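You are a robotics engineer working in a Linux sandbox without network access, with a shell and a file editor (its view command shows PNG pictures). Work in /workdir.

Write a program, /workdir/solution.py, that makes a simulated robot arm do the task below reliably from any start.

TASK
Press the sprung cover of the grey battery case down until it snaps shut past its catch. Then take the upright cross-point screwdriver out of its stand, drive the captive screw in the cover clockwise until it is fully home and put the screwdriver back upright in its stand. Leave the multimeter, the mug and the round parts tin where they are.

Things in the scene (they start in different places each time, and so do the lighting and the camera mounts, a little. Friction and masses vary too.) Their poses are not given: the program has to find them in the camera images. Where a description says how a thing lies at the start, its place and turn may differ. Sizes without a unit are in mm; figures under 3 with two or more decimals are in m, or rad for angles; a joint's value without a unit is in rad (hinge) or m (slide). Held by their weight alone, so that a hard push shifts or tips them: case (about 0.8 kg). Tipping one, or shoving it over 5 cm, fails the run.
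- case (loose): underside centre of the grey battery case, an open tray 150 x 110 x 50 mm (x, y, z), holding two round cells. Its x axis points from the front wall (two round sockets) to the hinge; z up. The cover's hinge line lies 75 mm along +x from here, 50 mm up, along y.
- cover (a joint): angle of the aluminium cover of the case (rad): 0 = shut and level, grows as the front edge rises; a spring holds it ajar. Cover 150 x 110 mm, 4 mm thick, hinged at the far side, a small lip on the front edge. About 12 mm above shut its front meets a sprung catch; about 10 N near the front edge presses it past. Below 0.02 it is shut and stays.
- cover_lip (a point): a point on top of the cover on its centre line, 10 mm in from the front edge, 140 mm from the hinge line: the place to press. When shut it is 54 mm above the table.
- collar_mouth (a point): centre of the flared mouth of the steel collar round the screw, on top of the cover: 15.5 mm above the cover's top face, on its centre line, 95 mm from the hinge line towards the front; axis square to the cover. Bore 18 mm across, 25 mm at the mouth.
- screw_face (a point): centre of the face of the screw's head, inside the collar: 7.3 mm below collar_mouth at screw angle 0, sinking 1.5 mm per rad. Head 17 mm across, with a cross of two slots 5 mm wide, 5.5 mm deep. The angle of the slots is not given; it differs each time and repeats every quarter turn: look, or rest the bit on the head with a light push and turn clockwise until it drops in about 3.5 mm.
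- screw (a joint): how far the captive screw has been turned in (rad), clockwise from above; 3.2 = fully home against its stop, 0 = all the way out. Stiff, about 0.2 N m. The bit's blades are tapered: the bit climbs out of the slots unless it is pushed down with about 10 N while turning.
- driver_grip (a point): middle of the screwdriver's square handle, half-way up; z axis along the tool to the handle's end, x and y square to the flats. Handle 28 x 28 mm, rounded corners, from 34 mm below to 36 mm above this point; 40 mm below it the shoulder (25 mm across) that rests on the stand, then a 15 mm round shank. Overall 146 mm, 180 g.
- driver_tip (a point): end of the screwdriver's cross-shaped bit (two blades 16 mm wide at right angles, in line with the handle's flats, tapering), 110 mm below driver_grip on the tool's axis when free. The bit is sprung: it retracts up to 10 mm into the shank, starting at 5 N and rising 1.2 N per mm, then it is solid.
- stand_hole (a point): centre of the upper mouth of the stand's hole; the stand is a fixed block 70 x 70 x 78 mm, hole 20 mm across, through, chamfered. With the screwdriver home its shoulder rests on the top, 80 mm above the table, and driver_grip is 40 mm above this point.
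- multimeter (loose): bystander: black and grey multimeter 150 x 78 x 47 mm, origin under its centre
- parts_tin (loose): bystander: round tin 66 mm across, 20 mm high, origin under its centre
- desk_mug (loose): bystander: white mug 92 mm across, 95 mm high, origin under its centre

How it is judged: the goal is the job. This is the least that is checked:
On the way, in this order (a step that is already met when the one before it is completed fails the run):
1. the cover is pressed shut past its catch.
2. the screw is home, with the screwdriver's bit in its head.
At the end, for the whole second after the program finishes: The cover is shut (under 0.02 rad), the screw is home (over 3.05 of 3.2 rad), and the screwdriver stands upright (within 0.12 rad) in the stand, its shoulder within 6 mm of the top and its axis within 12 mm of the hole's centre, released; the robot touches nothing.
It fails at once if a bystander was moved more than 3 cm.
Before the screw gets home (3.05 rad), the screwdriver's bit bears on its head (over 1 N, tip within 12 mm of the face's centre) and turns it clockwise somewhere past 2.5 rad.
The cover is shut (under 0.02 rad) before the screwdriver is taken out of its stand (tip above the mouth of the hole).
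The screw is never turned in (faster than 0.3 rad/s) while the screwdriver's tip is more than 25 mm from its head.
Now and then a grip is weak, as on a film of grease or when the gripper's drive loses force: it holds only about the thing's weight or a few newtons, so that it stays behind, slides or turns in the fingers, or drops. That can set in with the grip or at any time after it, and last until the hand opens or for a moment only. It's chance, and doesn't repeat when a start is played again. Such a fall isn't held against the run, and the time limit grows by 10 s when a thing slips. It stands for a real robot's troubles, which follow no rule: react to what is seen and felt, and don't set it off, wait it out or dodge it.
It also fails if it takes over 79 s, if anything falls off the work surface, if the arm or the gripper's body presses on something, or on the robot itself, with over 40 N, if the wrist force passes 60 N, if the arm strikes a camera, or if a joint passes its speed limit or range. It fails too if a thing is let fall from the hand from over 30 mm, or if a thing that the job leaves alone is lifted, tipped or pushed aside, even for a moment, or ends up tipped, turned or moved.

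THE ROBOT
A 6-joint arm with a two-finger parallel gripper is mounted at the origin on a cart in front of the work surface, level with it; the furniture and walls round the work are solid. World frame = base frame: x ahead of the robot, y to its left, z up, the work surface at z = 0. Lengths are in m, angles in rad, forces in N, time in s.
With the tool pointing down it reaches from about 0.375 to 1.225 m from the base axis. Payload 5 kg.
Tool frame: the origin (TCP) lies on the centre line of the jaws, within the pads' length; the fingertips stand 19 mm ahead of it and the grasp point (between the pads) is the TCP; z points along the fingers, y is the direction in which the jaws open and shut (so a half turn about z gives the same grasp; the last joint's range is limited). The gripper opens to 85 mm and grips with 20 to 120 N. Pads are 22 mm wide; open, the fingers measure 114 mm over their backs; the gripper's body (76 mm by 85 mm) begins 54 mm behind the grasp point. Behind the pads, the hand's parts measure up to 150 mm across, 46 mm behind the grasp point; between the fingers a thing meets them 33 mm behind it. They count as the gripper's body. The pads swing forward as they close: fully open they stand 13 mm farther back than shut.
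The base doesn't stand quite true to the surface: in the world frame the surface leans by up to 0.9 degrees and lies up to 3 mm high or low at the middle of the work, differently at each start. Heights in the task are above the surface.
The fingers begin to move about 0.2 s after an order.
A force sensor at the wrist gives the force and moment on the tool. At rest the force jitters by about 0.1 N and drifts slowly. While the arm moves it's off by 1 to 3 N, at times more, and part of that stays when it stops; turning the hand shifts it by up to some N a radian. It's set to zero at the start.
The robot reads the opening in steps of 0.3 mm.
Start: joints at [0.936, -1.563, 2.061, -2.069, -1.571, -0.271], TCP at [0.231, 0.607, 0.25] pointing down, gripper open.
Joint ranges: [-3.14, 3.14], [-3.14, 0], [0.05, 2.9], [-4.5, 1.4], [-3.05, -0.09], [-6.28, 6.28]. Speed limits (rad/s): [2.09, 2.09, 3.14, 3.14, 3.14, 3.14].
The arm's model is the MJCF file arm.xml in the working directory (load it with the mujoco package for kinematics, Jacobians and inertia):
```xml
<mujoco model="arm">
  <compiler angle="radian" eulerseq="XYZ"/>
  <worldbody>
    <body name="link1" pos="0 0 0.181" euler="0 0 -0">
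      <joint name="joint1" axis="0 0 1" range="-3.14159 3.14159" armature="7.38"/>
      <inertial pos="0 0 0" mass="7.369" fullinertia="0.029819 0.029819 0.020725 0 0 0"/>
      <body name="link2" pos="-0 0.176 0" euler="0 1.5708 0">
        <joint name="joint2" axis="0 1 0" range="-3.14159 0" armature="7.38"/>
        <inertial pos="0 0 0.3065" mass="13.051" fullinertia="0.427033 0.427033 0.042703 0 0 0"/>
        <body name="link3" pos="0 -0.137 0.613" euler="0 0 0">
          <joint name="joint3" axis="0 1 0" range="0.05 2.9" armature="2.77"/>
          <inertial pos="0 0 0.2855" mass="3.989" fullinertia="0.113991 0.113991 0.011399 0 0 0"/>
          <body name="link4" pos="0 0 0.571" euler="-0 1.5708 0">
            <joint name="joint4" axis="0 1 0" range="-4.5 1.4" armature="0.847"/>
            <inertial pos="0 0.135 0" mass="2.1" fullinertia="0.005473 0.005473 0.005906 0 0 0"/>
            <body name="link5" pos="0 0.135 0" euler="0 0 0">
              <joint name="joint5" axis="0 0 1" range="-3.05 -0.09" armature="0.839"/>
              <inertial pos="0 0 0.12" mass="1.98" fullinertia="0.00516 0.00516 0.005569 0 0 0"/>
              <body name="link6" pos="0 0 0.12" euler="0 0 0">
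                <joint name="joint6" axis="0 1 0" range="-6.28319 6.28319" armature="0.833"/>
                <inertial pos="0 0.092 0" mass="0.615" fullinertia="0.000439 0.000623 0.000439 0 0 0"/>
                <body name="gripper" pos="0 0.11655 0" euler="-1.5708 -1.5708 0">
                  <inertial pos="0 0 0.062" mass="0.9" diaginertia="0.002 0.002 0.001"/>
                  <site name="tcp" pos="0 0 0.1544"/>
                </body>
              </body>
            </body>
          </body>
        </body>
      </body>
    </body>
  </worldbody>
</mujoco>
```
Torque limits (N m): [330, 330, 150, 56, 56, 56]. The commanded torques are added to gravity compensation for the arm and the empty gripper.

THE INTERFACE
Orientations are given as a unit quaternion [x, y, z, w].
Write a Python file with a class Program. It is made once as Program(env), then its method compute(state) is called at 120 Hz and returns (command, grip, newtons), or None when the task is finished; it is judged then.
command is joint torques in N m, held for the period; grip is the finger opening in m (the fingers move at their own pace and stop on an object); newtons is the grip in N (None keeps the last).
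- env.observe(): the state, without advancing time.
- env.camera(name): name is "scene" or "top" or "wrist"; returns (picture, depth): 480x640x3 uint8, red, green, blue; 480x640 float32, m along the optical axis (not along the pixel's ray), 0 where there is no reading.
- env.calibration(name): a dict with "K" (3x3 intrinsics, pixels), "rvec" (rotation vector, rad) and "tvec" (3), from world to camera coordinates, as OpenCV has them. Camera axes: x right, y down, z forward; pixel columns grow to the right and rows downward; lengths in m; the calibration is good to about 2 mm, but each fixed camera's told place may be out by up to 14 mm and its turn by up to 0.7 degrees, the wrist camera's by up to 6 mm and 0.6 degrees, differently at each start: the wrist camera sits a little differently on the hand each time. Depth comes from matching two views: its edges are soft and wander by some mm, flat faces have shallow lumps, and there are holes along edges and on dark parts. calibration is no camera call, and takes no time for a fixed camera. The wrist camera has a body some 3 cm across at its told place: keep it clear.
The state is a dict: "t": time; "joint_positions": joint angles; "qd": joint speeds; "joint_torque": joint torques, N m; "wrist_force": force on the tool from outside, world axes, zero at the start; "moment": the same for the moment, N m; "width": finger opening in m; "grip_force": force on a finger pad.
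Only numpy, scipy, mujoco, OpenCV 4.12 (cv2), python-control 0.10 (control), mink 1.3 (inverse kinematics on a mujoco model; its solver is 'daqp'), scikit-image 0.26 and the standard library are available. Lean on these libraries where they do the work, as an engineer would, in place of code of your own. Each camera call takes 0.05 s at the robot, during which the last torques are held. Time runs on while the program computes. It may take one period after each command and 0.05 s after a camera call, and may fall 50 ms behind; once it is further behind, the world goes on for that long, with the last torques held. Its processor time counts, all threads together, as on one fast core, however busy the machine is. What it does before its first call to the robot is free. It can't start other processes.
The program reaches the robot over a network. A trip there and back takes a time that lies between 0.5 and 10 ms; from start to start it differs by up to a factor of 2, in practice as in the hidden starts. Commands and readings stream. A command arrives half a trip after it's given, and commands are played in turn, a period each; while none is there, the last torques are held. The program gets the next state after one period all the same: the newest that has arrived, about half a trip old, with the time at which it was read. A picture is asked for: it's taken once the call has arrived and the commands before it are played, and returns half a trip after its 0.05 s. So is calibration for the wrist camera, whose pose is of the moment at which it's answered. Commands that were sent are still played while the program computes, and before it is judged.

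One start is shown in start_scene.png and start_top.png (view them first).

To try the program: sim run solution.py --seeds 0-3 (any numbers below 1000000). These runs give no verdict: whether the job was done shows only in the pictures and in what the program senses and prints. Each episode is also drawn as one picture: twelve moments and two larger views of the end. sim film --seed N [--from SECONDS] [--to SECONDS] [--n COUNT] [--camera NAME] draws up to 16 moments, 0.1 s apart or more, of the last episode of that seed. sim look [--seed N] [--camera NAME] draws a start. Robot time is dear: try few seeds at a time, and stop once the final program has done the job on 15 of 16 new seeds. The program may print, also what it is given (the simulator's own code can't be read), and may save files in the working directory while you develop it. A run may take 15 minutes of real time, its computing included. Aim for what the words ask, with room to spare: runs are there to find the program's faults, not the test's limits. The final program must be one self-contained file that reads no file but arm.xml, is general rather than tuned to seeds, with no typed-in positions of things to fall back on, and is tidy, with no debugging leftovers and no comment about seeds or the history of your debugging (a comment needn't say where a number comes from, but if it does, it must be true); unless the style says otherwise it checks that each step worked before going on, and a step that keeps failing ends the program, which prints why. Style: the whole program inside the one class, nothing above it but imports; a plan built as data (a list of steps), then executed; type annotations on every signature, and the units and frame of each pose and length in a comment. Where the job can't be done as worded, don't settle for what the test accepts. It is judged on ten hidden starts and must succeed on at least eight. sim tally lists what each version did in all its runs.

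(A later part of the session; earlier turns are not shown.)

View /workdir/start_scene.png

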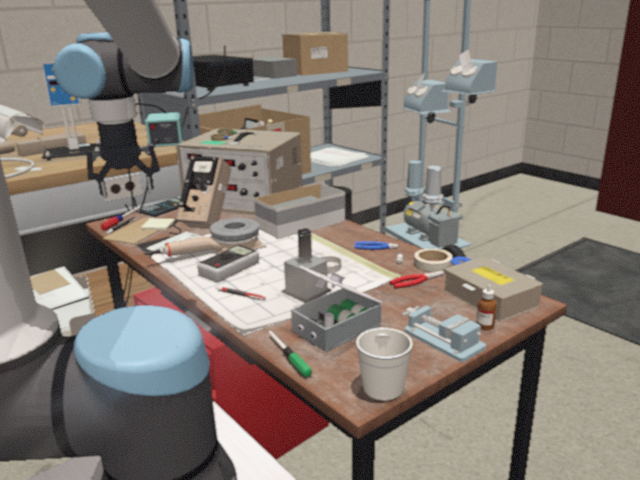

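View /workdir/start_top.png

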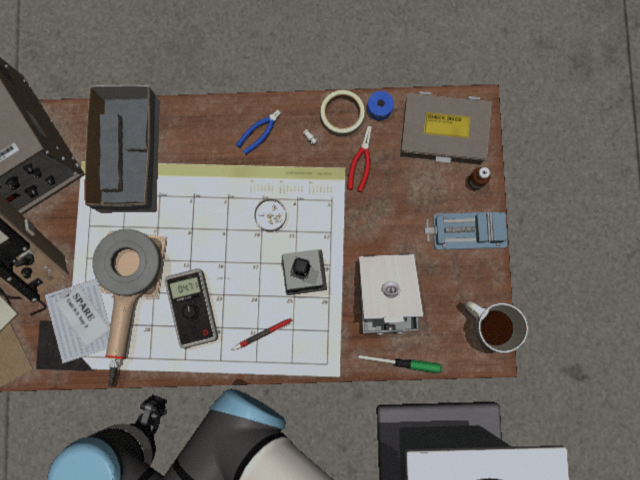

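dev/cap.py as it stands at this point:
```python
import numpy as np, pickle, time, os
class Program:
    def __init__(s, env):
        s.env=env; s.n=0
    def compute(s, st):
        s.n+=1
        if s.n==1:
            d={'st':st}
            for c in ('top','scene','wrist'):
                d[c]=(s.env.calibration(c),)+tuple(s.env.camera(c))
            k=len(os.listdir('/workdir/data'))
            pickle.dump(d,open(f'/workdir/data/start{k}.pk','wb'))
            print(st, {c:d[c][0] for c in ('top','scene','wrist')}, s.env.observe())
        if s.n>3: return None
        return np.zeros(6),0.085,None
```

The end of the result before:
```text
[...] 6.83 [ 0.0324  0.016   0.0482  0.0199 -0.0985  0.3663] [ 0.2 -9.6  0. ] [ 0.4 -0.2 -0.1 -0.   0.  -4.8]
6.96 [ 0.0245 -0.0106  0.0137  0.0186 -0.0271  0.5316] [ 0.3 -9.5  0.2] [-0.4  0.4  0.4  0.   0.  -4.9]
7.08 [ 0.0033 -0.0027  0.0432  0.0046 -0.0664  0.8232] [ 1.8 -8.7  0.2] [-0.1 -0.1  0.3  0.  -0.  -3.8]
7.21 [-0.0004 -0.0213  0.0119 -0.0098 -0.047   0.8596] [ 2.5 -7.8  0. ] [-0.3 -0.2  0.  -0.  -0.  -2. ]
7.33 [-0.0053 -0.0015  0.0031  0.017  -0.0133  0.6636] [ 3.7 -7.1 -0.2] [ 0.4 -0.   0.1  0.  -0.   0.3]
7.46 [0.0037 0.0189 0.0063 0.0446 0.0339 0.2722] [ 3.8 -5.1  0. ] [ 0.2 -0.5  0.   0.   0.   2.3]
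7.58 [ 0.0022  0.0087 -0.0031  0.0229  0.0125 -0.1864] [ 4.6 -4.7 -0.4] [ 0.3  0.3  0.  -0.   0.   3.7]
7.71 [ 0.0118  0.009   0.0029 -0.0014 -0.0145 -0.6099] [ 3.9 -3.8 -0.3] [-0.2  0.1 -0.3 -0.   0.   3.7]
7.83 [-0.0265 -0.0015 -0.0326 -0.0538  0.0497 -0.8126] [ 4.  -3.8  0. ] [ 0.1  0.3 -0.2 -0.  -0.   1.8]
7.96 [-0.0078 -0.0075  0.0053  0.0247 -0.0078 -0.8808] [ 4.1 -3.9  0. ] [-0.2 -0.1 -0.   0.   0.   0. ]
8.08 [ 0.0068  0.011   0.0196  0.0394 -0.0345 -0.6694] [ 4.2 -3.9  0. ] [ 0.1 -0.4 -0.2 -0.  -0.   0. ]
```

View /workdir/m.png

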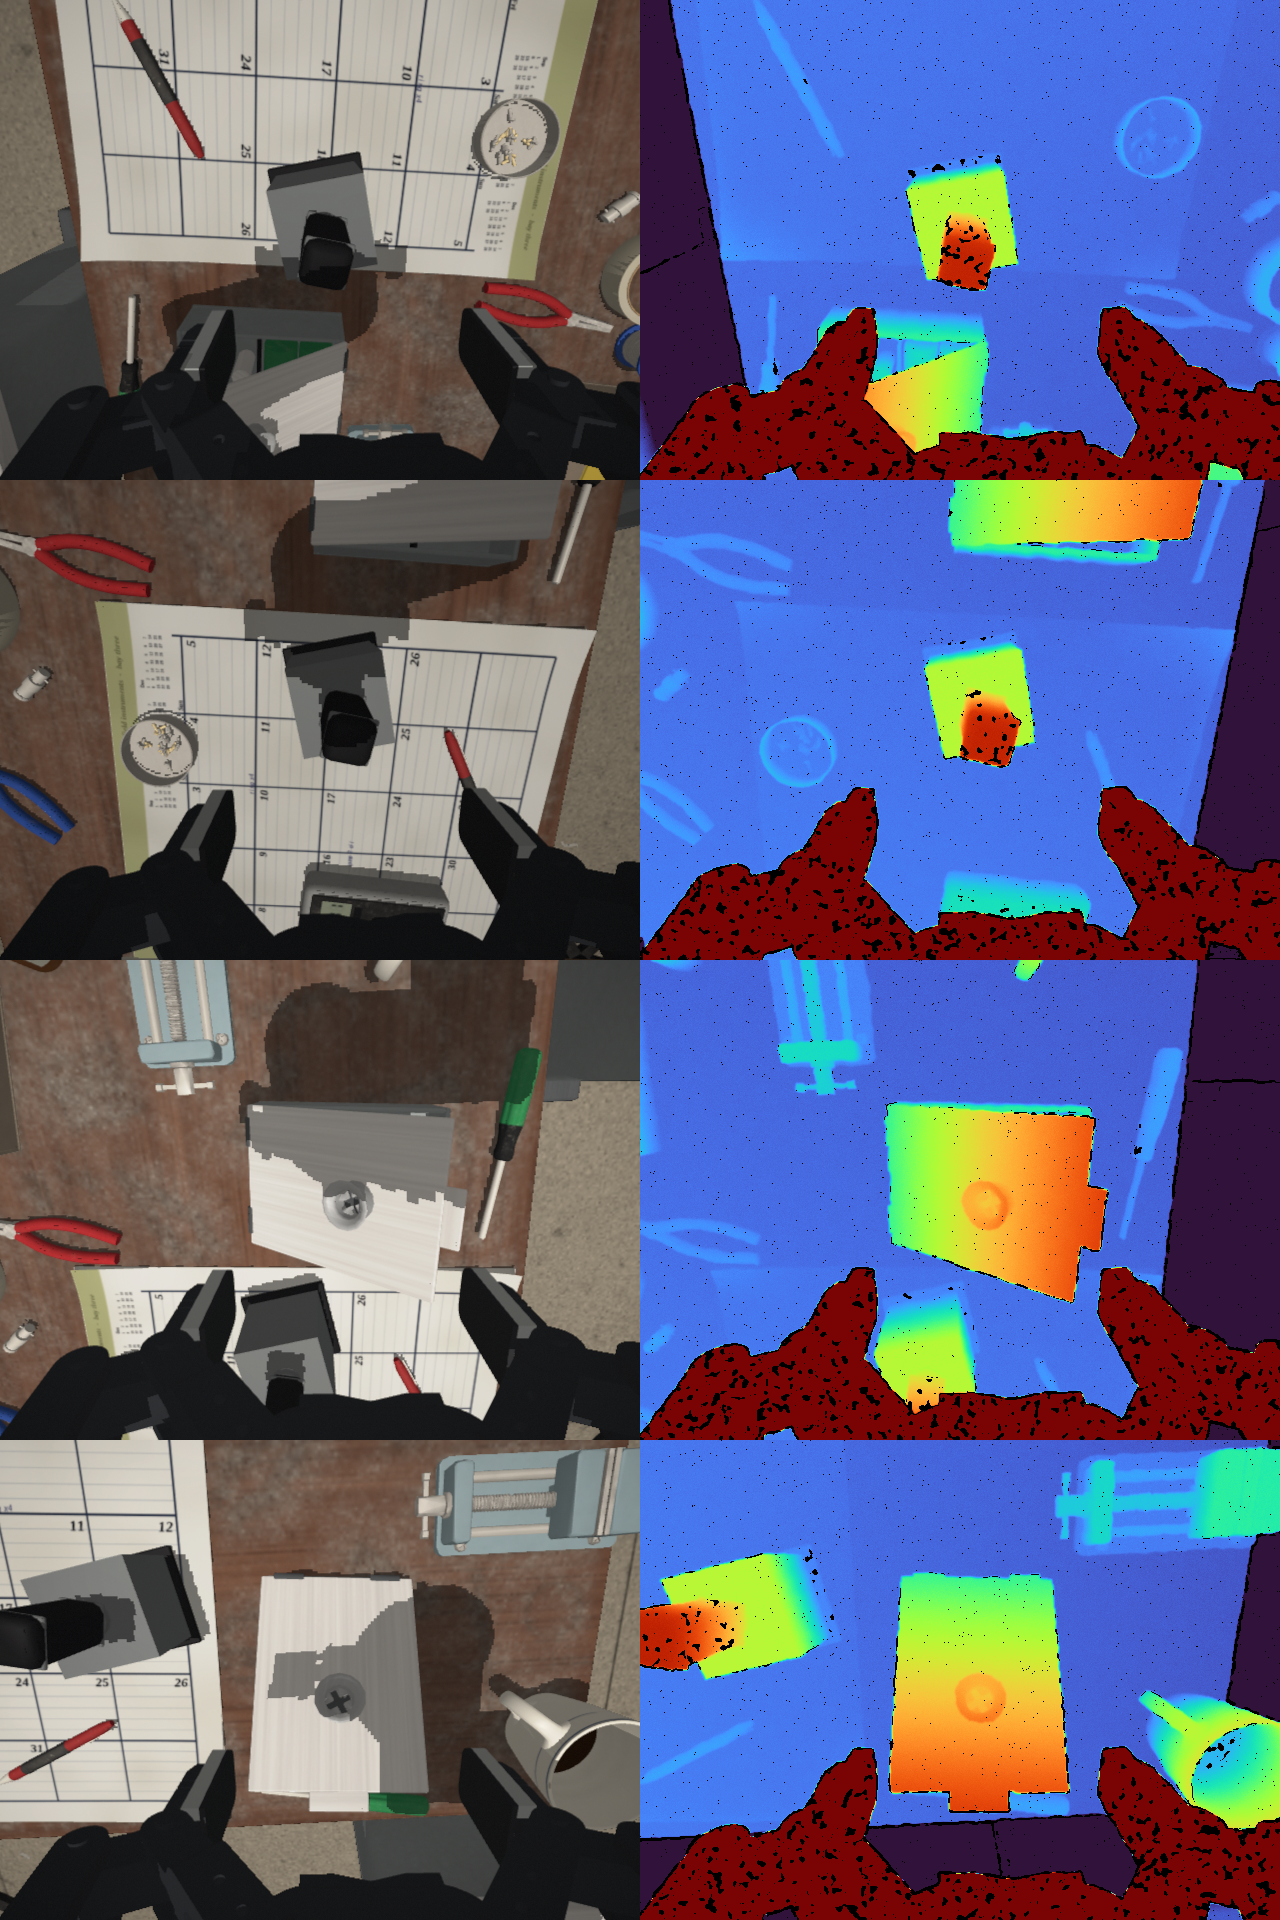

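```bash
cd /workdir; cat > dev/c.py <<'E'
import numpy as np, pickle, cv2,sys
import matplotlib; matplotlib.use('agg'); import matplotlib.pyplot as plt
np.set_printoptions(precision=4,suppress=True,linewidth=150)
f,ax=plt.subplots(4,3,figsize=(18,18))
for j in (0,1):
  log,pics=pickle.load(open(f'data/ex{j}.pk','rb'))
  for i,k in enumerate(['d0','d1','c0']):
    cal,im,z,p,Rt,t=pics[k]
    R=cv2.Rodrigues(cal['rvec'])[0]; o=-R.T@cal['tvec'];v,u=np.mgrid[:480,:640]; K=cal['K']
    P=np.stack([(u-K[0,2])/K[0,0]*z,(v-K[1,2])/K[1,1]*z,z],-1)@R+o
    A=np.dstack([P[...,:2]-p[:2],np.ones_like(z)]); r=P[...,2]
    for th in (.02,.006,.003,.002,.001,.001,.001,.001):
        m=(abs(r)<th)&(z>0); c=np.linalg.lstsq(A[m],P[m][:,2],rcond=None)[0]; r=P[...,2]-A@c
    print(j,k,c)
    ax[2*j,i].imshow(r*1e3,vmin=-4,vmax=4,cmap='RdBu_r')
    if i<2:
        m=(z>0)&(np.hypot(*(P[...,:2]-p[:2]).transpose(2,0,1))<.07)&(r>.07)&(r<.18)
        Q=P[m]; o_=np.argsort(r[m]); s=ax[2*j+1,i].scatter(Q[o_,0],Q[o_,1],c=r[m][o_],s=4,cmap='turbo'); ax[2*j+1,i].set_aspect(1); plt.colorbar(s)
        ax[2*j+1,2].plot(np.hypot(*(Q[:,:2]-Q[r[m]>.15,:2].mean(0)).T),r[m],',')
plt.tight_layout(); plt.savefig('m.png',dpi=85)
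E
python dev/c.py
```

View /workdir/m.png

```text
0 d0 [-0.0105  0.0108  0.0063]
0 d1 [0.0051 0.0158 0.0061]
0 c0 [0.0068 0.0152 0.0042]
1 d0 [-0.0166 -0.0024  0.0033]
1 d1 [-0.0118  0.0023  0.0035]
1 c0 [-0.0099  0.0072  0.003 ]
```

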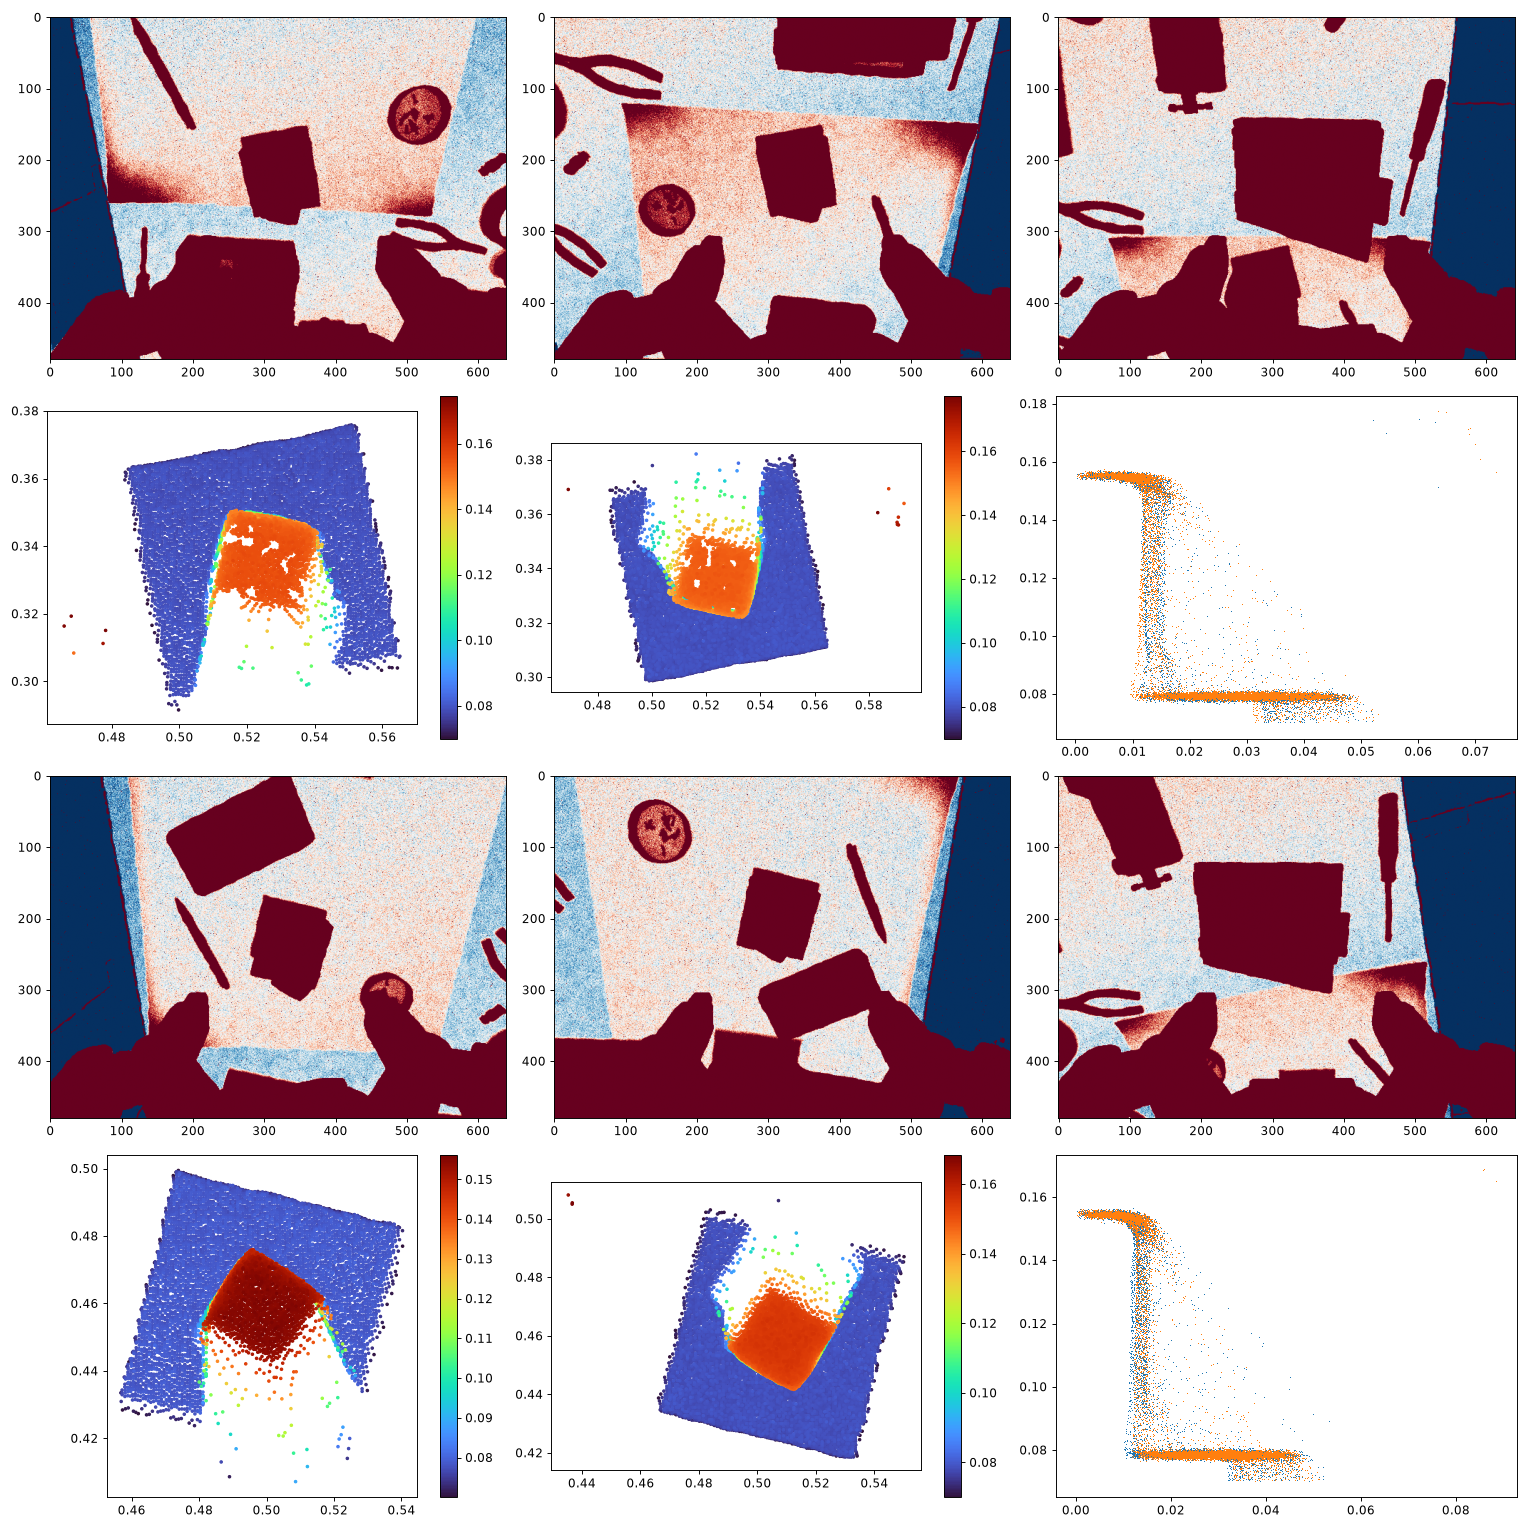

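```bash
cd /workdir; cat > solution.py <<'E'
from collections.abc import Callable, Generator
from typing import Any, NamedTuple

import cv2
import mujoco
import numpy as np
from scipy import ndimage
from scipy.optimize import least_squares
from scipy.spatial.transform import Rotation


class Program:
    Motion = Generator[None, None, Any]

    class Failure(Exception):
        """A step's check did not pass; the message says why."""

    class Step(NamedTuple):
        name: str
        action: Callable[[], Generator]
        tries: int

    DT = 1 / 120
    BANDWIDTH = 22.0
    DAMPING = 36.0
    INTEGRAL = 4.0
    OPEN = 0.085
    GRIP_N = 80.0
    FINGERTIP = 0.019
    TRAVEL_Z = 0.23
    COVER_Z = 0.054
    HINGE_Z = 0.050
    MOUTH_Z = 0.0695
    STAND_Z = 0.080
    GRIP_Z = 0.120
    TIP = 0.110
    GRASP_UP = 0.012

    def __init__(self, env: Any) -> None:
        self.env = env
        self.model = mujoco.MjModel.from_xml_path("arm.xml")
        self.model.opt.gravity[:] = 0.0
        self.data = mujoco.MjData(self.model)
        self.bench = np.eye(4)
        self.rays = {}
        self._read(env.observe())
        self.ref = np.r_[self.tcp[:3, 3], self._angles(self.tcp[:3, :3], 0.0)]
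        self.rate = np.zeros(6)
        self.accel = np.zeros(6)
        self.trim = np.zeros(6)
        self.springs = None
        self.push = 0.0
        self.learning = True
        self.coasting = False
        self.opening = self.OPEN
        self.mount = np.linalg.inv(self.tcp) @ self._told_pose("wrist")
        self.plan = [
            self.Step("survey", self._survey, 3),
            self.Step("calibrate", self._calibrate, 2),
            self.Step("shut", self._shut_cover, 3),
            self.Step("take", self._take_driver, 1),
            self.Step("drive", self._drive_screw, 1),
            self.Step("stow", self._stow_driver, 1),
        ]
        self.runner = self._execute()

    def compute(self, state: dict) -> tuple[np.ndarray, float, float] | None:
        self._read(state)
        try:
            next(self.runner)
        except StopIteration:
            return None
        return self._torques(), self.opening, self.GRIP_N

    def _execute(self) -> Motion:
        for step in self.plan:
            for attempt in range(step.tries):
                try:
                    yield from step.action()
                    print(step.name, self.state["t"])
                    break
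                except self.Failure as why:
                    print(step.name, "failed", why)
            else:
                return

    # ---- steps
    def _survey(self) -> Motion:
        cloud = yield from self._look("top")
        self.stand, self.cover = self._find_stand_and_cover(cloud)

    def _calibrate(self) -> Motion:
        views = []
        for yaw in (np.pi / 2, -np.pi / 2):
            yield from self._move(np.r_[self.stand[:2], self.TRAVEL_Z, yaw, 0, 0])
            cloud = yield from self._look("wrist")
            point, normal = self._fit_table(cloud)
            centre = self._fit_stand(cloud, point, normal)
            views.append((self.tcp.copy(), normal, centre))
        (tool, normal, _), (_, other, _) = views
        up = (normal + other) / np.linalg.norm(normal + other)
        told = self.mount.copy()
        self.mount[:3, :3] = Rotation.from_rotvec(tool[:3, :3].T @ np.cross(normal, up)).as_matrix() @ told[:3, :3]
        first, second = (self._apply(t @ self.mount @ np.linalg.inv(t @ told), c) for t, _, c in views)
        shift = tool[:3, :3].T @ (second - first) / 2
        print("cal", up, np.cross(normal, up), shift)
        self.mount[:2, 3] += shift[:2]
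        centre = (first + second) / 2
        frame = np.eye(4)
        frame[:3, :3] = Rotation.from_rotvec(np.cross([0, 0, 1], up)).as_matrix()
        frame[:3, 3] = centre - frame[:3, :3] @ np.r_[centre[:2], self.STAND_Z]
        self.top_shift = centre[:2] - self.stand[:2]
        self.cover[:2] += self.top_shift
        self.stand = np.r_[centre[:2], self.STAND_Z]
        self._rebase(frame)

    def _shut_cover(self) -> Motion:
        centre, yaw = self.cover[:2], self.cover[2]
        yield from self._move(np.r_[centre, self.TRAVEL_Z, yaw - np.pi / 2, 0, 0])
        cloud = yield from self._look("wrist")
        hinge, yaw, angle = self._fit_cover(cloud)
        print("cover", hinge, yaw, angle)
        back = np.array([np.cos(yaw), np.sin(yaw)])

        def on_cover(a: float) -> np.ndarray:
            reach = 0.137
            z = self.HINGE_Z + reach * np.sin(a) + 0.004 + self.FINGERTIP
            return np.r_[hinge - (reach * np.cos(a) - 0.006 * a / angle) * back, z, yaw - np.pi / 2, 0, 0]

        self.opening = 0.0
        above = on_cover(angle) + [0, 0, 0.02, 0, 0, 0]
        yield from self._move(np.r_[above[:2], max(above[2], 0.2), above[3:]])
        yield from self._move(above)
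        self.learning = False
        rest = self.force.copy()
        start = angle
        for u in self._profile(1.6):
            self._steer(on_cover(start + u * (0.13 - start)) + [0, 0, 0.02 * (1 - u) ** 4, 0, 0, 0])
            yield
        yield from self._descend(self.COVER_Z + self.FINGERTIP - 0.012, 0.015, 22.0, rest)
        yield from self._wait(0.15)
        touched = self.tcp[2, 3] - self.FINGERTIP - self.COVER_Z
        print("touch", touched, self.force - rest)
        yield from self._move(self.ref + [0, 0, 0.02, 0, 0, 0])
        self.learning = True
        self.opening = self.OPEN
        collar = hinge - 0.095 * back
        view = np.r_[collar - (self._rotation(self.ref[3:]) @ self.mount[:3, 3])[:2], 0.19, self.ref[3:]]
        yield from self._move(np.r_[self.ref[:2], view[2:]])
        yield from self._move(view)
        cloud = yield from self._look("wrist")
        self.collar, tilt, level = self._fit_collar(cloud, collar, back)
        print("collar", self.collar, collar, tilt, level)
        if abs(tilt) > 0.02:
            raise self.Failure("the cover is still ajar")
        frame = np.eye(4)
        frame[2, 3] = touched
        self.mount[2, 3] -= touched + self.COVER_Z - level
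        self._rebase(frame)

    def _take_driver(self) -> Motion:
        yield from self._move(np.r_[self.stand[:2], self.TRAVEL_Z - 0.02, self.ref[3], 0, 0])
        cloud = yield from self._look("wrist")
        driver = self._fit_upright_driver(cloud)
        yaw = self._nearest(np.arctan2(driver[1, 0], driver[0, 0]), -0.8, np.pi / 2)
        print("driver", driver[:3, 3] - self.stand, driver[:3, 2], yaw)
        grasp = np.r_[driver[:2, 3], self.GRIP_Z + self.GRASP_UP, yaw, 0, 0]
        self.opening = 0.06
        yield from self._move(np.r_[grasp[:2], 0.19, grasp[3:]])
        yield from self._move(grasp)
        self.opening = 0.0
        yield from self._wait(0.9)
        yield from self._look("wrist")
        self.home = grasp
        yield from self._move(grasp + [0, 0, 0.09, 0, 0, 0])
        yield from self._look("wrist")

    def _drive_screw(self) -> Motion:
        reach = self.TIP + self.GRASP_UP
        yield from self._move(np.r_[self.collar, self.ref[2:]])
        yield from self._move(np.r_[self.collar, self.MOUTH_Z + reach + 0.008, self.ref[3:]])
        yield from self._look("wrist")
        rest = self.force.copy()
        self.learning = False
        self.springs = np.array([800.0, 800.0, np.nan])
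        yield from self._descend(self.MOUTH_Z + reach - 0.02, 0.02, 3.0, rest)
        self.springs = np.array([800.0, 800.0, 0.0])
        self.push = 4.0
        yield from self._wait(0.3)
        tare = self.moment[2]
        yaw0 = self.ref[3]
        while self.moment[2] - tare < 0.12 and yaw0 - self.ref[3] < 1.9:
            self._spin(0.5)
            yield
        self.push = 14.0
        for _ in range(50):
            self._spin(0.0)
            yield
        yaw0 = self.ref[3]
        while self.moment[2] - tare < 0.45 and yaw0 - self.ref[3] < 3.6:
            self._spin(0.9 if yaw0 - self.ref[3] < 2.6 else 0.25)
            yield
        for _ in range(40):
            self._spin(0.0)
            yield
        yield from self._move(self.ref + [0, 0, 0, 0.03, 0, 0])
        self.ref[:3] = self.tcp[:3, 3]
        self.springs = np.array([800.0, 800.0, np.nan])
        self.push = 0.0
        yield from self._move(self.ref + [0, 0, 0.03, 0, 0, 0])
        self.springs = None
        self.learning = True
        yield from self._move(np.r_[self.ref[:2], self.home[2] + 0.09, self.ref[3:]])
        yield from self._look("wrist")

    def _stow_driver(self) -> Motion:
        yield from self._move(np.r_[self.stand[:2], self.ref[2:]])
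        yield from self._look("wrist")
        rest = self.force.copy()
        self.learning = False
        self.springs = np.array([800.0, 800.0, np.nan])
        yield from self._descend(self.home[2] + 0.01, 0.06, 8.0, rest)
        yield from self._descend(self.home[2] - 0.01, 0.015, 4.0, rest)
        print("stow", self.tcp[2, 3] - self.home[2])
        self.opening = 0.06
        yield from self._wait(0.7)
        self.springs = None
        self.learning = True
        yield from self._move(np.r_[self.ref[:2], 0.21, self.ref[3:]])
        cloud = yield from self._look("wrist")
        driver = self._fit_upright_driver(cloud)
        print("driver", driver[:3, 3] - self.stand, driver[:3, 2])

    # ---- vision
    def _told_pose(self, name: str) -> np.ndarray:
        calibration = self.env.calibration(name)
        rows, columns = np.mgrid[:480, :640]
        pixels = np.dstack([columns, rows, np.ones_like(rows)])
        self.rays[name] = (pixels @ np.linalg.inv(calibration["K"]).T).astype(np.float32)
        pose = np.eye(4)
        pose[:3, :3] = Rotation.from_rotvec(np.ravel(calibration["rvec"])).as_matrix()
        pose[:3, 3] = np.ravel(calibration["tvec"])
        return np.linalg.inv(pose)

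    def _look(self, name: str) -> Motion:
        yield from self._wait(0.12)
        self.coasting = True
        yield
        self.coasting = False
        pose = self.tcp @ self.mount if name == "wrist" else np.linalg.inv(self.bench) @ self._told_pose(name)
        _, depth = self.env.camera(name)
        depth = np.where(depth > 0, depth, np.float32("nan"))
        return cv2.transform(self.rays[name] * depth[..., None], pose[:3])

    @staticmethod
    def _fit_plane(points: np.ndarray, tolerance: float) -> tuple[np.ndarray, np.ndarray]:
        if len(points) < 30:
            raise Program.Failure("too few depth points on a face")
        points = points[:: max(1, len(points) // 1000)].astype(float)
        a, b, c = points[np.random.default_rng(0).integers(len(points), size=(3, 200))]
        normals = np.cross(b - a, c - a)
        sizes = np.linalg.norm(normals, axis=1)
        near = np.abs(points @ normals.T - np.sum(a * normals, axis=1)) < tolerance * sizes
        inside = near[:, near.sum(axis=0).argmax()]
        for _ in range(4):
            centre = points[inside].mean(axis=0)
            normal = np.linalg.svd(points[inside] - centre, full_matrices=False)[2][2]
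            inside = np.abs((points - centre) @ normal) < tolerance
        return centre, normal * np.sign(normal[2])

    @staticmethod
    def _smooth(cloud: np.ndarray, size: int) -> np.ndarray:
        seen = np.isfinite(cloud[..., 2])
        share = cv2.blur(seen.astype(np.float32), (size, size))
        total = cv2.blur(np.where(seen[..., None], cloud, np.float32(0)), (size, size))
        return total / np.where(share > 0.3, share, np.float32("nan"))[..., None]

    def _fit_table(self, cloud: np.ndarray, tolerance: float = 0.0004) -> tuple[np.ndarray, np.ndarray]:
        points = self._smooth(cloud, 9)[4::9, 4::9]
        return self._fit_plane(points[np.abs(points[..., 2]) < 0.03], tolerance)

    def _find_stand_and_cover(self, cloud: np.ndarray) -> tuple[np.ndarray, np.ndarray]:
        point, normal = self._fit_table(cloud, 0.002)
        cloud[..., 2] = (cloud - point.astype(np.float32)) @ normal.astype(np.float32)
        fine, coarse = self._smooth(cloud, 3), self._smooth(cloud, 7)
        stands, covers = [], []
        for blob in self._blobs(fine, np.abs(fine[..., 2] - 0.156) < 0.02, 40, 600):
            centre = np.median(blob, axis=0)
            radius = np.hypot(fine[..., 0] - centre[0], fine[..., 1] - centre[1])
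            ring = fine[(radius > 0.024) & (radius < 0.034), 2]
            stands.append((np.mean(np.abs(ring - self.STAND_Z) < 0.01), centre))
        normals = np.cross(np.gradient(coarse, axis=0), np.gradient(coarse, axis=1))
        slope = np.arctan2(np.hypot(normals[..., 0], normals[..., 1]), np.abs(normals[..., 2]))
        ramp = (slope > 0.15) & (slope < 1.0) & (np.abs(coarse[..., 2] - 0.11) < 0.06)
        ramp = cv2.morphologyEx(ramp.astype(np.uint8), cv2.MORPH_OPEN, np.ones((5, 5), np.uint8))
        for blob in self._blobs(coarse, ramp, 800, 8000):
            centre, normal = self._fit_plane(blob, 0.003)
            yaw = np.arctan2(normal[1], normal[0])
            local = (blob - centre) @ Rotation.from_euler("ZY", [yaw, np.arccos(normal[2])]).as_matrix()
            local = local[np.abs(local[:, 2]) < 0.004]
            size = np.ptp(np.percentile(local[:, :2], [1, 99], axis=0), axis=0)
            misfit = np.abs(size - [0.14, 0.10]).sum() + abs(centre[2] - self.COVER_Z - 0.075 * np.hypot(*normal[:2]))
            covers.append((misfit, np.r_[centre[:2], yaw]))
        print([(round(s, 2), c.round(3)) for s, c in stands], [(round(s, 3), c.round(3)) for s, c in covers])
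        if not stands or max(s for s, _ in stands) < 0.4:
            raise self.Failure("no screwdriver in a stand is seen")
        if not covers or min(s for s, _ in covers) > 0.06:
            raise self.Failure("no raised cover is seen")
        return stands[np.argmax([s for s, _ in stands])][1].astype(float), covers[np.argmin([s for s, _ in covers])][1]

    @staticmethod
    def _blobs(cloud: np.ndarray, mask: np.ndarray, least: int, most: int) -> list[np.ndarray]:
        count, labels, stats, _ = cv2.connectedComponentsWithStats(mask.astype(np.uint8), connectivity=4)
        return [cloud[labels == i] for i in range(1, count) if least <= stats[i, cv2.CC_STAT_AREA] <= most]

    def _fit_stand(self, cloud: np.ndarray, point: np.ndarray, normal: np.ndarray) -> np.ndarray:
        height = (cloud - point) @ normal
        near = np.hypot(cloud[..., 0] - self.stand[0], cloud[..., 1] - self.stand[1]) < 0.085
        band = near & (np.abs(height - self.STAND_Z) < 0.006)
        if band.sum() < 1000:
            raise self.Failure("the stand is not seen")
        face = (near & (np.abs(height - np.median(height[band])) < 0.002)).astype(np.uint8)
        face = cv2.morphologyEx(cv2.medianBlur(face, 5), cv2.MORPH_OPEN, np.ones((3, 3), np.uint8)) & face
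        top = max(self._blobs(cloud, face, 1, face.size), key=len)
        centre, size, _ = cv2.minAreaRect(top[:, :2].copy())
        print("stand", size)
        if np.abs(np.array(size) - 0.07).max() > 0.006:
            raise self.Failure("the stand's top is not a 70 mm square")
        mean = top.mean(axis=0, dtype=float)
        return np.r_[centre, mean[2] - (centre - mean[:2]) @ normal[:2]]

    def _fit_cover(self, cloud: np.ndarray) -> tuple[np.ndarray, float, float]:
        radius = np.hypot(cloud[..., 0] - self.cover[0], cloud[..., 1] - self.cover[1])
        raised = (cloud[..., 2] > 0.05) & (cloud[..., 2] < 0.18)
        centre, normal = self._fit_plane(cloud[raised & (radius < 0.05)], 0.001)
        yaw, angle = np.arctan2(normal[1], normal[0]), np.arccos(normal[2])
        axes = Rotation.from_euler("ZY", [yaw, angle]).as_matrix()
        local = (cloud - centre) @ axes
        face = max(self._blobs(local, raised & (radius < 0.12) & (np.abs(local[..., 2]) < 0.002), 1, radius.size), key=len)
        left, right = np.percentile(face[:, 1], [0.5, 99.5])
        if abs(right - left - 0.11) > 0.008:
            raise self.Failure("the sloping face is not as wide as the cover")
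        middle = (left + right) / 2
        front = np.percentile(face[np.abs(face[:, 1] - middle) > 0.03, 0], 0.5)
        hinge = centre + axes @ [front + 0.15, middle, -0.004]
        print("hinge", hinge, right - left)
        return hinge[:2], yaw, angle

    def _fit_collar(self, cloud: np.ndarray, guess: np.ndarray, back: np.ndarray) -> tuple[np.ndarray, float, float]:
        radius = np.hypot(cloud[..., 0] - guess[0], cloud[..., 1] - guess[1])
        points = cloud[(radius < 0.05) & (cloud[..., 2] > 0.04)]
        centre, normal = self._fit_plane(points, 0.001)
        rim = points[((points - centre) @ normal > 0.0125) & (np.linalg.norm(points[:, :2] - guess, axis=1) < 0.028), :2]
        if len(rim) < 50:
            raise self.Failure("the collar is not seen")

        def misfit(circle: np.ndarray) -> np.ndarray:
            return np.linalg.norm(rim - circle[:2], axis=1) - circle[2]

        circle = least_squares(misfit, np.r_[rim.mean(axis=0), 0.013], loss="soft_l1", f_scale=0.001).x
        print("rim", len(rim), circle, rim.mean(axis=0))
        return circle[:2], normal[:2] @ back, centre[2]

    @staticmethod
    def _driver_distance(points: np.ndarray) -> np.ndarray:
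        corner = 0.004
        box = np.abs(points - [0, 0, 0.001]) - (np.array([0.014, 0.014, 0.035]) - corner)
        handle = np.linalg.norm(np.maximum(box, 0), axis=1) + np.minimum(box.max(axis=1), 0) - corner
        radius = np.hypot(points[:, 0], points[:, 1])
        shoulder = np.maximum(radius - 0.0125, np.abs(points[:, 2] + 0.035) - 0.005)
        shank = np.maximum(radius - 0.0075, np.abs(points[:, 2] + 0.073) - 0.037)
        return np.minimum(handle, np.minimum(shoulder, shank))

    def _fit_driver(self, points: np.ndarray, guess: np.ndarray) -> tuple[np.ndarray, float]:
        points = self._apply(np.linalg.inv(guess), points[:: max(1, len(points) // 600)])

        def misfit(x: np.ndarray) -> np.ndarray:
            return self._driver_distance((points - x[:3]) @ Rotation.from_rotvec(x[3:]).as_matrix())

        fit = least_squares(misfit, np.zeros(6), loss="cauchy", f_scale=0.001, x_scale=[1, 1, 1, 30, 30, 60], max_nfev=20, ftol=1e-4)
        change = np.eye(4)
        change[:3, :3], change[:3, 3] = Rotation.from_rotvec(fit.x[3:]).as_matrix(), fit.x[:3]
        return guess @ change, float(np.mean(np.abs(fit.fun) < 0.0015))

    def _fit_upright_driver(self, cloud: np.ndarray) -> np.ndarray:
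        radius = np.hypot(cloud[..., 0] - self.stand[0], cloud[..., 1] - self.stand[1])
        points = cloud[(radius < 0.026) & (cloud[..., 2] > 0.088) & (cloud[..., 2] < 0.165)]
        if len(points) < 300:
            raise self.Failure("the screwdriver is not in its stand")
        fits = []
        for yaw in (0.0, np.pi / 4):
            guess = np.eye(4)
            guess[:3, :3], guess[:3, 3] = Rotation.from_euler("z", yaw).as_matrix(), np.r_[self.stand[:2], self.GRIP_Z]
            fits.append(self._fit_driver(points, guess))
        print([f[1] for f in fits])
        return fits[np.argmax([share for _, share in fits])][0]

    # ---- motion
    def _profile(self, duration: float) -> np.ndarray:
        u = np.linspace(0, 1, int(duration / self.DT) + 2)[1:]
        return u**3 * (10 - 15 * u + 6 * u**2)

    def _steer(self, pose: np.ndarray) -> None:
        rate = (pose - self.ref) / self.DT
        self.accel = (rate - self.rate) / self.DT
        self.rate, self.ref = rate, pose

    def _wait(self, duration: float) -> Motion:
        self.rate, self.accel = np.zeros(6), np.zeros(6)
        for _ in range(int(duration / self.DT)):
            yield

    def _move(self, goal: np.ndarray) -> Motion:
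        start = self.ref.copy()
        way = goal - start
        length, turn = np.linalg.norm(way[:3]), np.abs(way[3:]).max()
        duration = max(1.875 * length / 0.5, np.sqrt(5.8 * length / 1.5), 1.875 * turn / 2.4, np.sqrt(5.8 * turn / 8), 0.1)
        for u in self._profile(duration):
            self._steer(start + u * way)
            yield
        yield from self._wait(0.0)

    def _descend(self, z: float, speed: float, limit: float, rest: np.ndarray) -> Motion:
        while self.ref[2] > z and self.force[2] - rest[2] < limit:
            down = min(speed, -self.rate[2] + 0.5 * self.DT)
            self._steer(self.ref - [0, 0, down * self.DT, 0, 0, 0])
            yield
        touched = self.ref[2] > z
        yield from self._wait(0.0)
        return touched

    def _spin(self, speed: float) -> None:
        speed = -self.rate[3] + np.clip(speed + self.rate[3], -8 * self.DT, 4 * self.DT)
        self._steer(self.ref - [0, 0, 0, speed * self.DT, 0, 0])

    # ---- control
    def _read(self, state: dict) -> None:
        self.state = state
        self.data.qpos[:], self.data.qvel[:] = state["joint_positions"], state["qd"]
        mujoco.mj_forward(self.model, self.data)
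        world = np.eye(4)
        world[:3, :3], world[:3, 3] = self.data.site_xmat[0].reshape(3, 3), self.data.site_xpos[0]
        self.tcp = np.linalg.inv(self.bench) @ world
        self.force = state["wrist_force"] @ self.bench[:3, :3]
        self.moment = state["moment"] @ self.bench[:3, :3]

    def _rebase(self, frame: np.ndarray) -> None:
        self.bench = self.bench @ frame
        rotation = frame[:3, :3].T @ self._rotation(self.ref[3:])
        self.ref = np.r_[self._apply(np.linalg.inv(frame), self.ref[:3]), self._angles(rotation, self.ref[3])]
        self._read(self.state)

    def _torques(self) -> np.ndarray:
        linear, angular, inertia = np.zeros((3, 6)), np.zeros((3, 6)), np.zeros((6, 6))
        mujoco.mj_jacSite(self.model, self.data, linear, angular, 0)
        jacobian = np.vstack([self.bench[:3, :3].T @ linear, self.bench[:3, :3].T @ angular])
        mujoco.mj_solveM(self.model, self.data, inertia, jacobian)
        mobility = inertia @ jacobian.T
        wrench = np.array([0, 0, -self.push, 0, 0, 0])
        if self.coasting:
            return jacobian.T @ wrench + self.trim
        error = np.r_[self.ref[:3] - self.tcp[:3, 3], Rotation.from_matrix(self._rotation(self.ref[3:]) @ self.tcp[:3, :3].T).as_rotvec()]
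        yaw, pitch = self.ref[3:5]
        axes = np.eye(6)
        axes[3:, 3:] = [[0, -np.sin(yaw), np.cos(yaw) * np.cos(pitch)], [0, np.cos(yaw), np.sin(yaw) * np.cos(pitch)], [1, 0, -np.sin(pitch)]]
        wrench = wrench + np.linalg.solve(mobility, axes @ self.accel + self.DAMPING * (axes @ self.rate - jacobian @ self.data.qvel))
        springs = np.full(6, np.nan)
        if self.springs is not None:
            springs[:3] = self.springs
        stiff = np.isnan(springs)
        restoring = springs * error
        restoring[stiff] = self.BANDWIDTH**2 * np.linalg.solve(mobility[np.ix_(stiff, stiff)], error[stiff])
        if self.learning:
            self.trim += self.INTEGRAL * self.DT * jacobian.T @ restoring
        torques = jacobian.T @ (wrench + restoring) + self.trim + self.data.qfrc_bias
        return torques

    # ---- geometry
    @staticmethod
    def _rotation(angles: np.ndarray) -> np.ndarray:
        return Rotation.from_euler("ZYX", angles).as_matrix() * [1, -1, -1]

    @staticmethod
    def _angles(rotation: np.ndarray, yaw: float) -> np.ndarray:
        angles = Rotation.from_matrix(rotation * [1, -1, -1]).as_euler("ZYX")
        angles[0] = Program._nearest(angles[0], yaw, 2 * np.pi)
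        return angles

    @staticmethod
    def _nearest(angle: float, target: float, period: float) -> float:
        return angle + period * round((target - angle) / period)

    @staticmethod
    def _apply(frame: np.ndarray, points: np.ndarray) -> np.ndarray:
        return points @ frame[:3, :3].T + frame[:3, 3]
E
cat > dev/wrap.py <<'E'

import pickle, os, time
_Base=Program
class _Env:
    def __init__(s,env,o): s.e=env; s.o=o
    def observe(s): return s.e.observe()
    def calibration(s,n): return s.e.calibration(n)
    def camera(s,n):
        r=s.e.camera(n); o=s.o
        o._pics.append(dict(name=n,im=r[0],z=r[1],t=o.state['t'],tcp=o.tcp.copy(),mount=o.mount.copy(),bench=o.bench.copy(),rays=None,cal=s.e.calibration(n) if n!='wrist' else None)); return r
class Program(_Base):
    def __init__(s,env):
        np.set_printoptions(precision=4,suppress=True,linewidth=160)
        s._pics=[]; s._log=[]
        super().__init__(_Env(env,s))
        s._file='/workdir/data/run%03d.pk'%len([f for f in os.listdir('/workdir/data') if f.startswith('run')])
        open(s._file,'wb').close(); print(s._file)
    def _dump(s):
        pickle.dump((s._log,s._pics,{k:v for k,v in s.__dict__.items() if isinstance(v,(np.ndarray,float))}),open(s._file,'wb'))
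    def compute(s,st):
        try: r=super().compute(st)
        except Exception: s._dump(); raise
        if r is not None: r=s._hook(r,st)
        s._log.append(dict(t=st['t'],q=st['joint_positions'],p=s.tcp[:3,3].copy(),ref=s.ref.copy(),f=s.force,m=s.moment,w=st['width'],g=st['grip_force'],push=s.push))
        if r is None or (st['t']>77 and not hasattr(s,'_d')): s._d=1; s._dump()
        return r
    def _hook(s,r,st): return r
E
cat > dev/go.sh <<'E'
cd /workdir; cat solution.py dev/wrap.py $2 > dev/dev.py; sim run dev/dev.py --seeds $1
E
cat > dev/plot.py <<'E'
import numpy as np,pickle,sys
import matplotlib; matplotlib.use('agg'); import matplotlib.pyplot as plt
log,pics,v=pickle.load(open('/workdir/data/run%03d.pk'%int(sys.argv[1]),'rb'))
a,b=(float(x) for x in sys.argv[2:4]) if len(sys.argv)>2 else (0,999)
L={k:np.array([l[k] for l in log if a<=l['t']<=b]) for k in log[0]}
f,ax=plt.subplots(7,1,figsize=(15,14),sharex=True); t=L['t']
ax[0].plot(t,L['p'][:,2]*1e3,t,L['ref'][:,2]*1e3); ax[1].plot(t,(L['p']-L['ref'][:,:3])[:,:2]*1e3); ax[2].plot(t,L['f']); ax[3].plot(t,L['m'][:,2]); ax[4].plot(t,L['ref'][:,3:]); ax[5].plot(t,L['w']*1e3); ax[6].plot(t,L['g'])
for x,n in zip(ax,'z exy F Mz ang width grip'.split()): x.grid(); x.set_ylabel(n)
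plt.tight_layout(); plt.savefig('/workdir/m.png',dpi=90)
E
cat > dev/offtop.py <<'E'
import sys; sys.path.insert(0,'/workdir')
import pickle,numpy as np,time
from solution import Program
class E:
    def __init__(s,d): s.d=d
    def observe(s): return s.d['st']
    def calibration(s,n): return s.d[n][0]
    def camera(s,n): return s.d[n][1:]
for k in range(6):
    p=Program(E(pickle.load(open(f'data/start{k}.pk','rb')))); t=time.process_time()
    for _ in p._survey(): pass
    print(p.stand,p.cover,time.process_time()-t)
    t=time.process_time(); [(p._read(p.state),p._torques()) for i in range(100)]; print((time.process_time()-t)/100)
E
python dev/offtop.py
```

```text
[(np.float64(0.73), array([0.544, 0.42 , 0.152], dtype=float32)), (np.float64(0.2), array([0.536, 0.864, 0.142], dtype=float32)), (np.float64(0.18), array([0.514, 0.886, 0.151], dtype=float32))] [(np.float64(0.007), array([ 0.45 ,  0.142, -0.128]))]
[0.54367036 0.42023867 0.15215924] [ 0.44973947  0.14233967 -0.12755753] 0.227421286
0.0007989748300000011
[(np.float64(0.14), array([0.522, 0.895, 0.145], dtype=float32)), (np.float64(0.83), array([0.503, 0.449, 0.151], dtype=float32))] [(np.float64(0.01), array([0.509, 0.178, 0.314]))]
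[0.50278413 0.44934985 0.15140815] [0.50865377 0.17768467 0.31371493] 0.2819246249999998
0.0006191196700000034
[(np.float64(0.05), array([0.567, 0.889, 0.146], dtype=float32)), (np.float64(0.82), array([0.494, 0.475, 0.151], dtype=float32))] [(np.float64(0.014), array([ 0.469,  0.188, -0.292]))]
[0.49371454 0.47465283 0.15069292] [ 0.46867606  0.18801973 -0.29241572] 0.30555283599999994
0.0022856010400000002
[(np.float64(0.2), array([0.552, 0.876, 0.142], dtype=float32)), (np.float64(0.87), array([0.531, 0.338, 0.152], dtype=float32)), (np.float64(0.01), array([0.427, 0.179, 0.139], dtype=float32))] [(np.float64(0.014), array([ 0.485,  0.175, -0.065]))]
[0.53127229 0.33773589 0.15152135] [ 0.48516105  0.17521667 -0.06478155] 0.21575519399999976
0.000918794669999996
[(np.float64(0.05), array([0.578, 0.879, 0.146], dtype=float32)), (np.float64(0.88), array([0.535, 0.339, 0.152], dtype=float32)), (np.float64(0.23), array([0.537, 0.878, 0.143], dtype=float32)), (np.float64(0.01), array([0.421, 0.143, 0.137], dtype=float32))] [(np.float64(0.015), array([0.471, 0.175, 0.57 ]))]
[0.53465998 0.33933884 0.15199223] [0.47143075 0.17481941 0.56985655] 0.264894451
0.0009307564199999963
[(np.float64(0.22), array([0.543, 0.873, 0.143], dtype=float32)), (np.float64(0.85), array([0.476, 0.395, 0.151], dtype=float32))] [(np.float64(0.012), array([0.504, 0.196, 0.134]))]
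[0.47589299 0.3945787  0.15090251] [0.50417334 0.19649167 0.13432582] 0.29145049599999995
0.0009468515599999972
```

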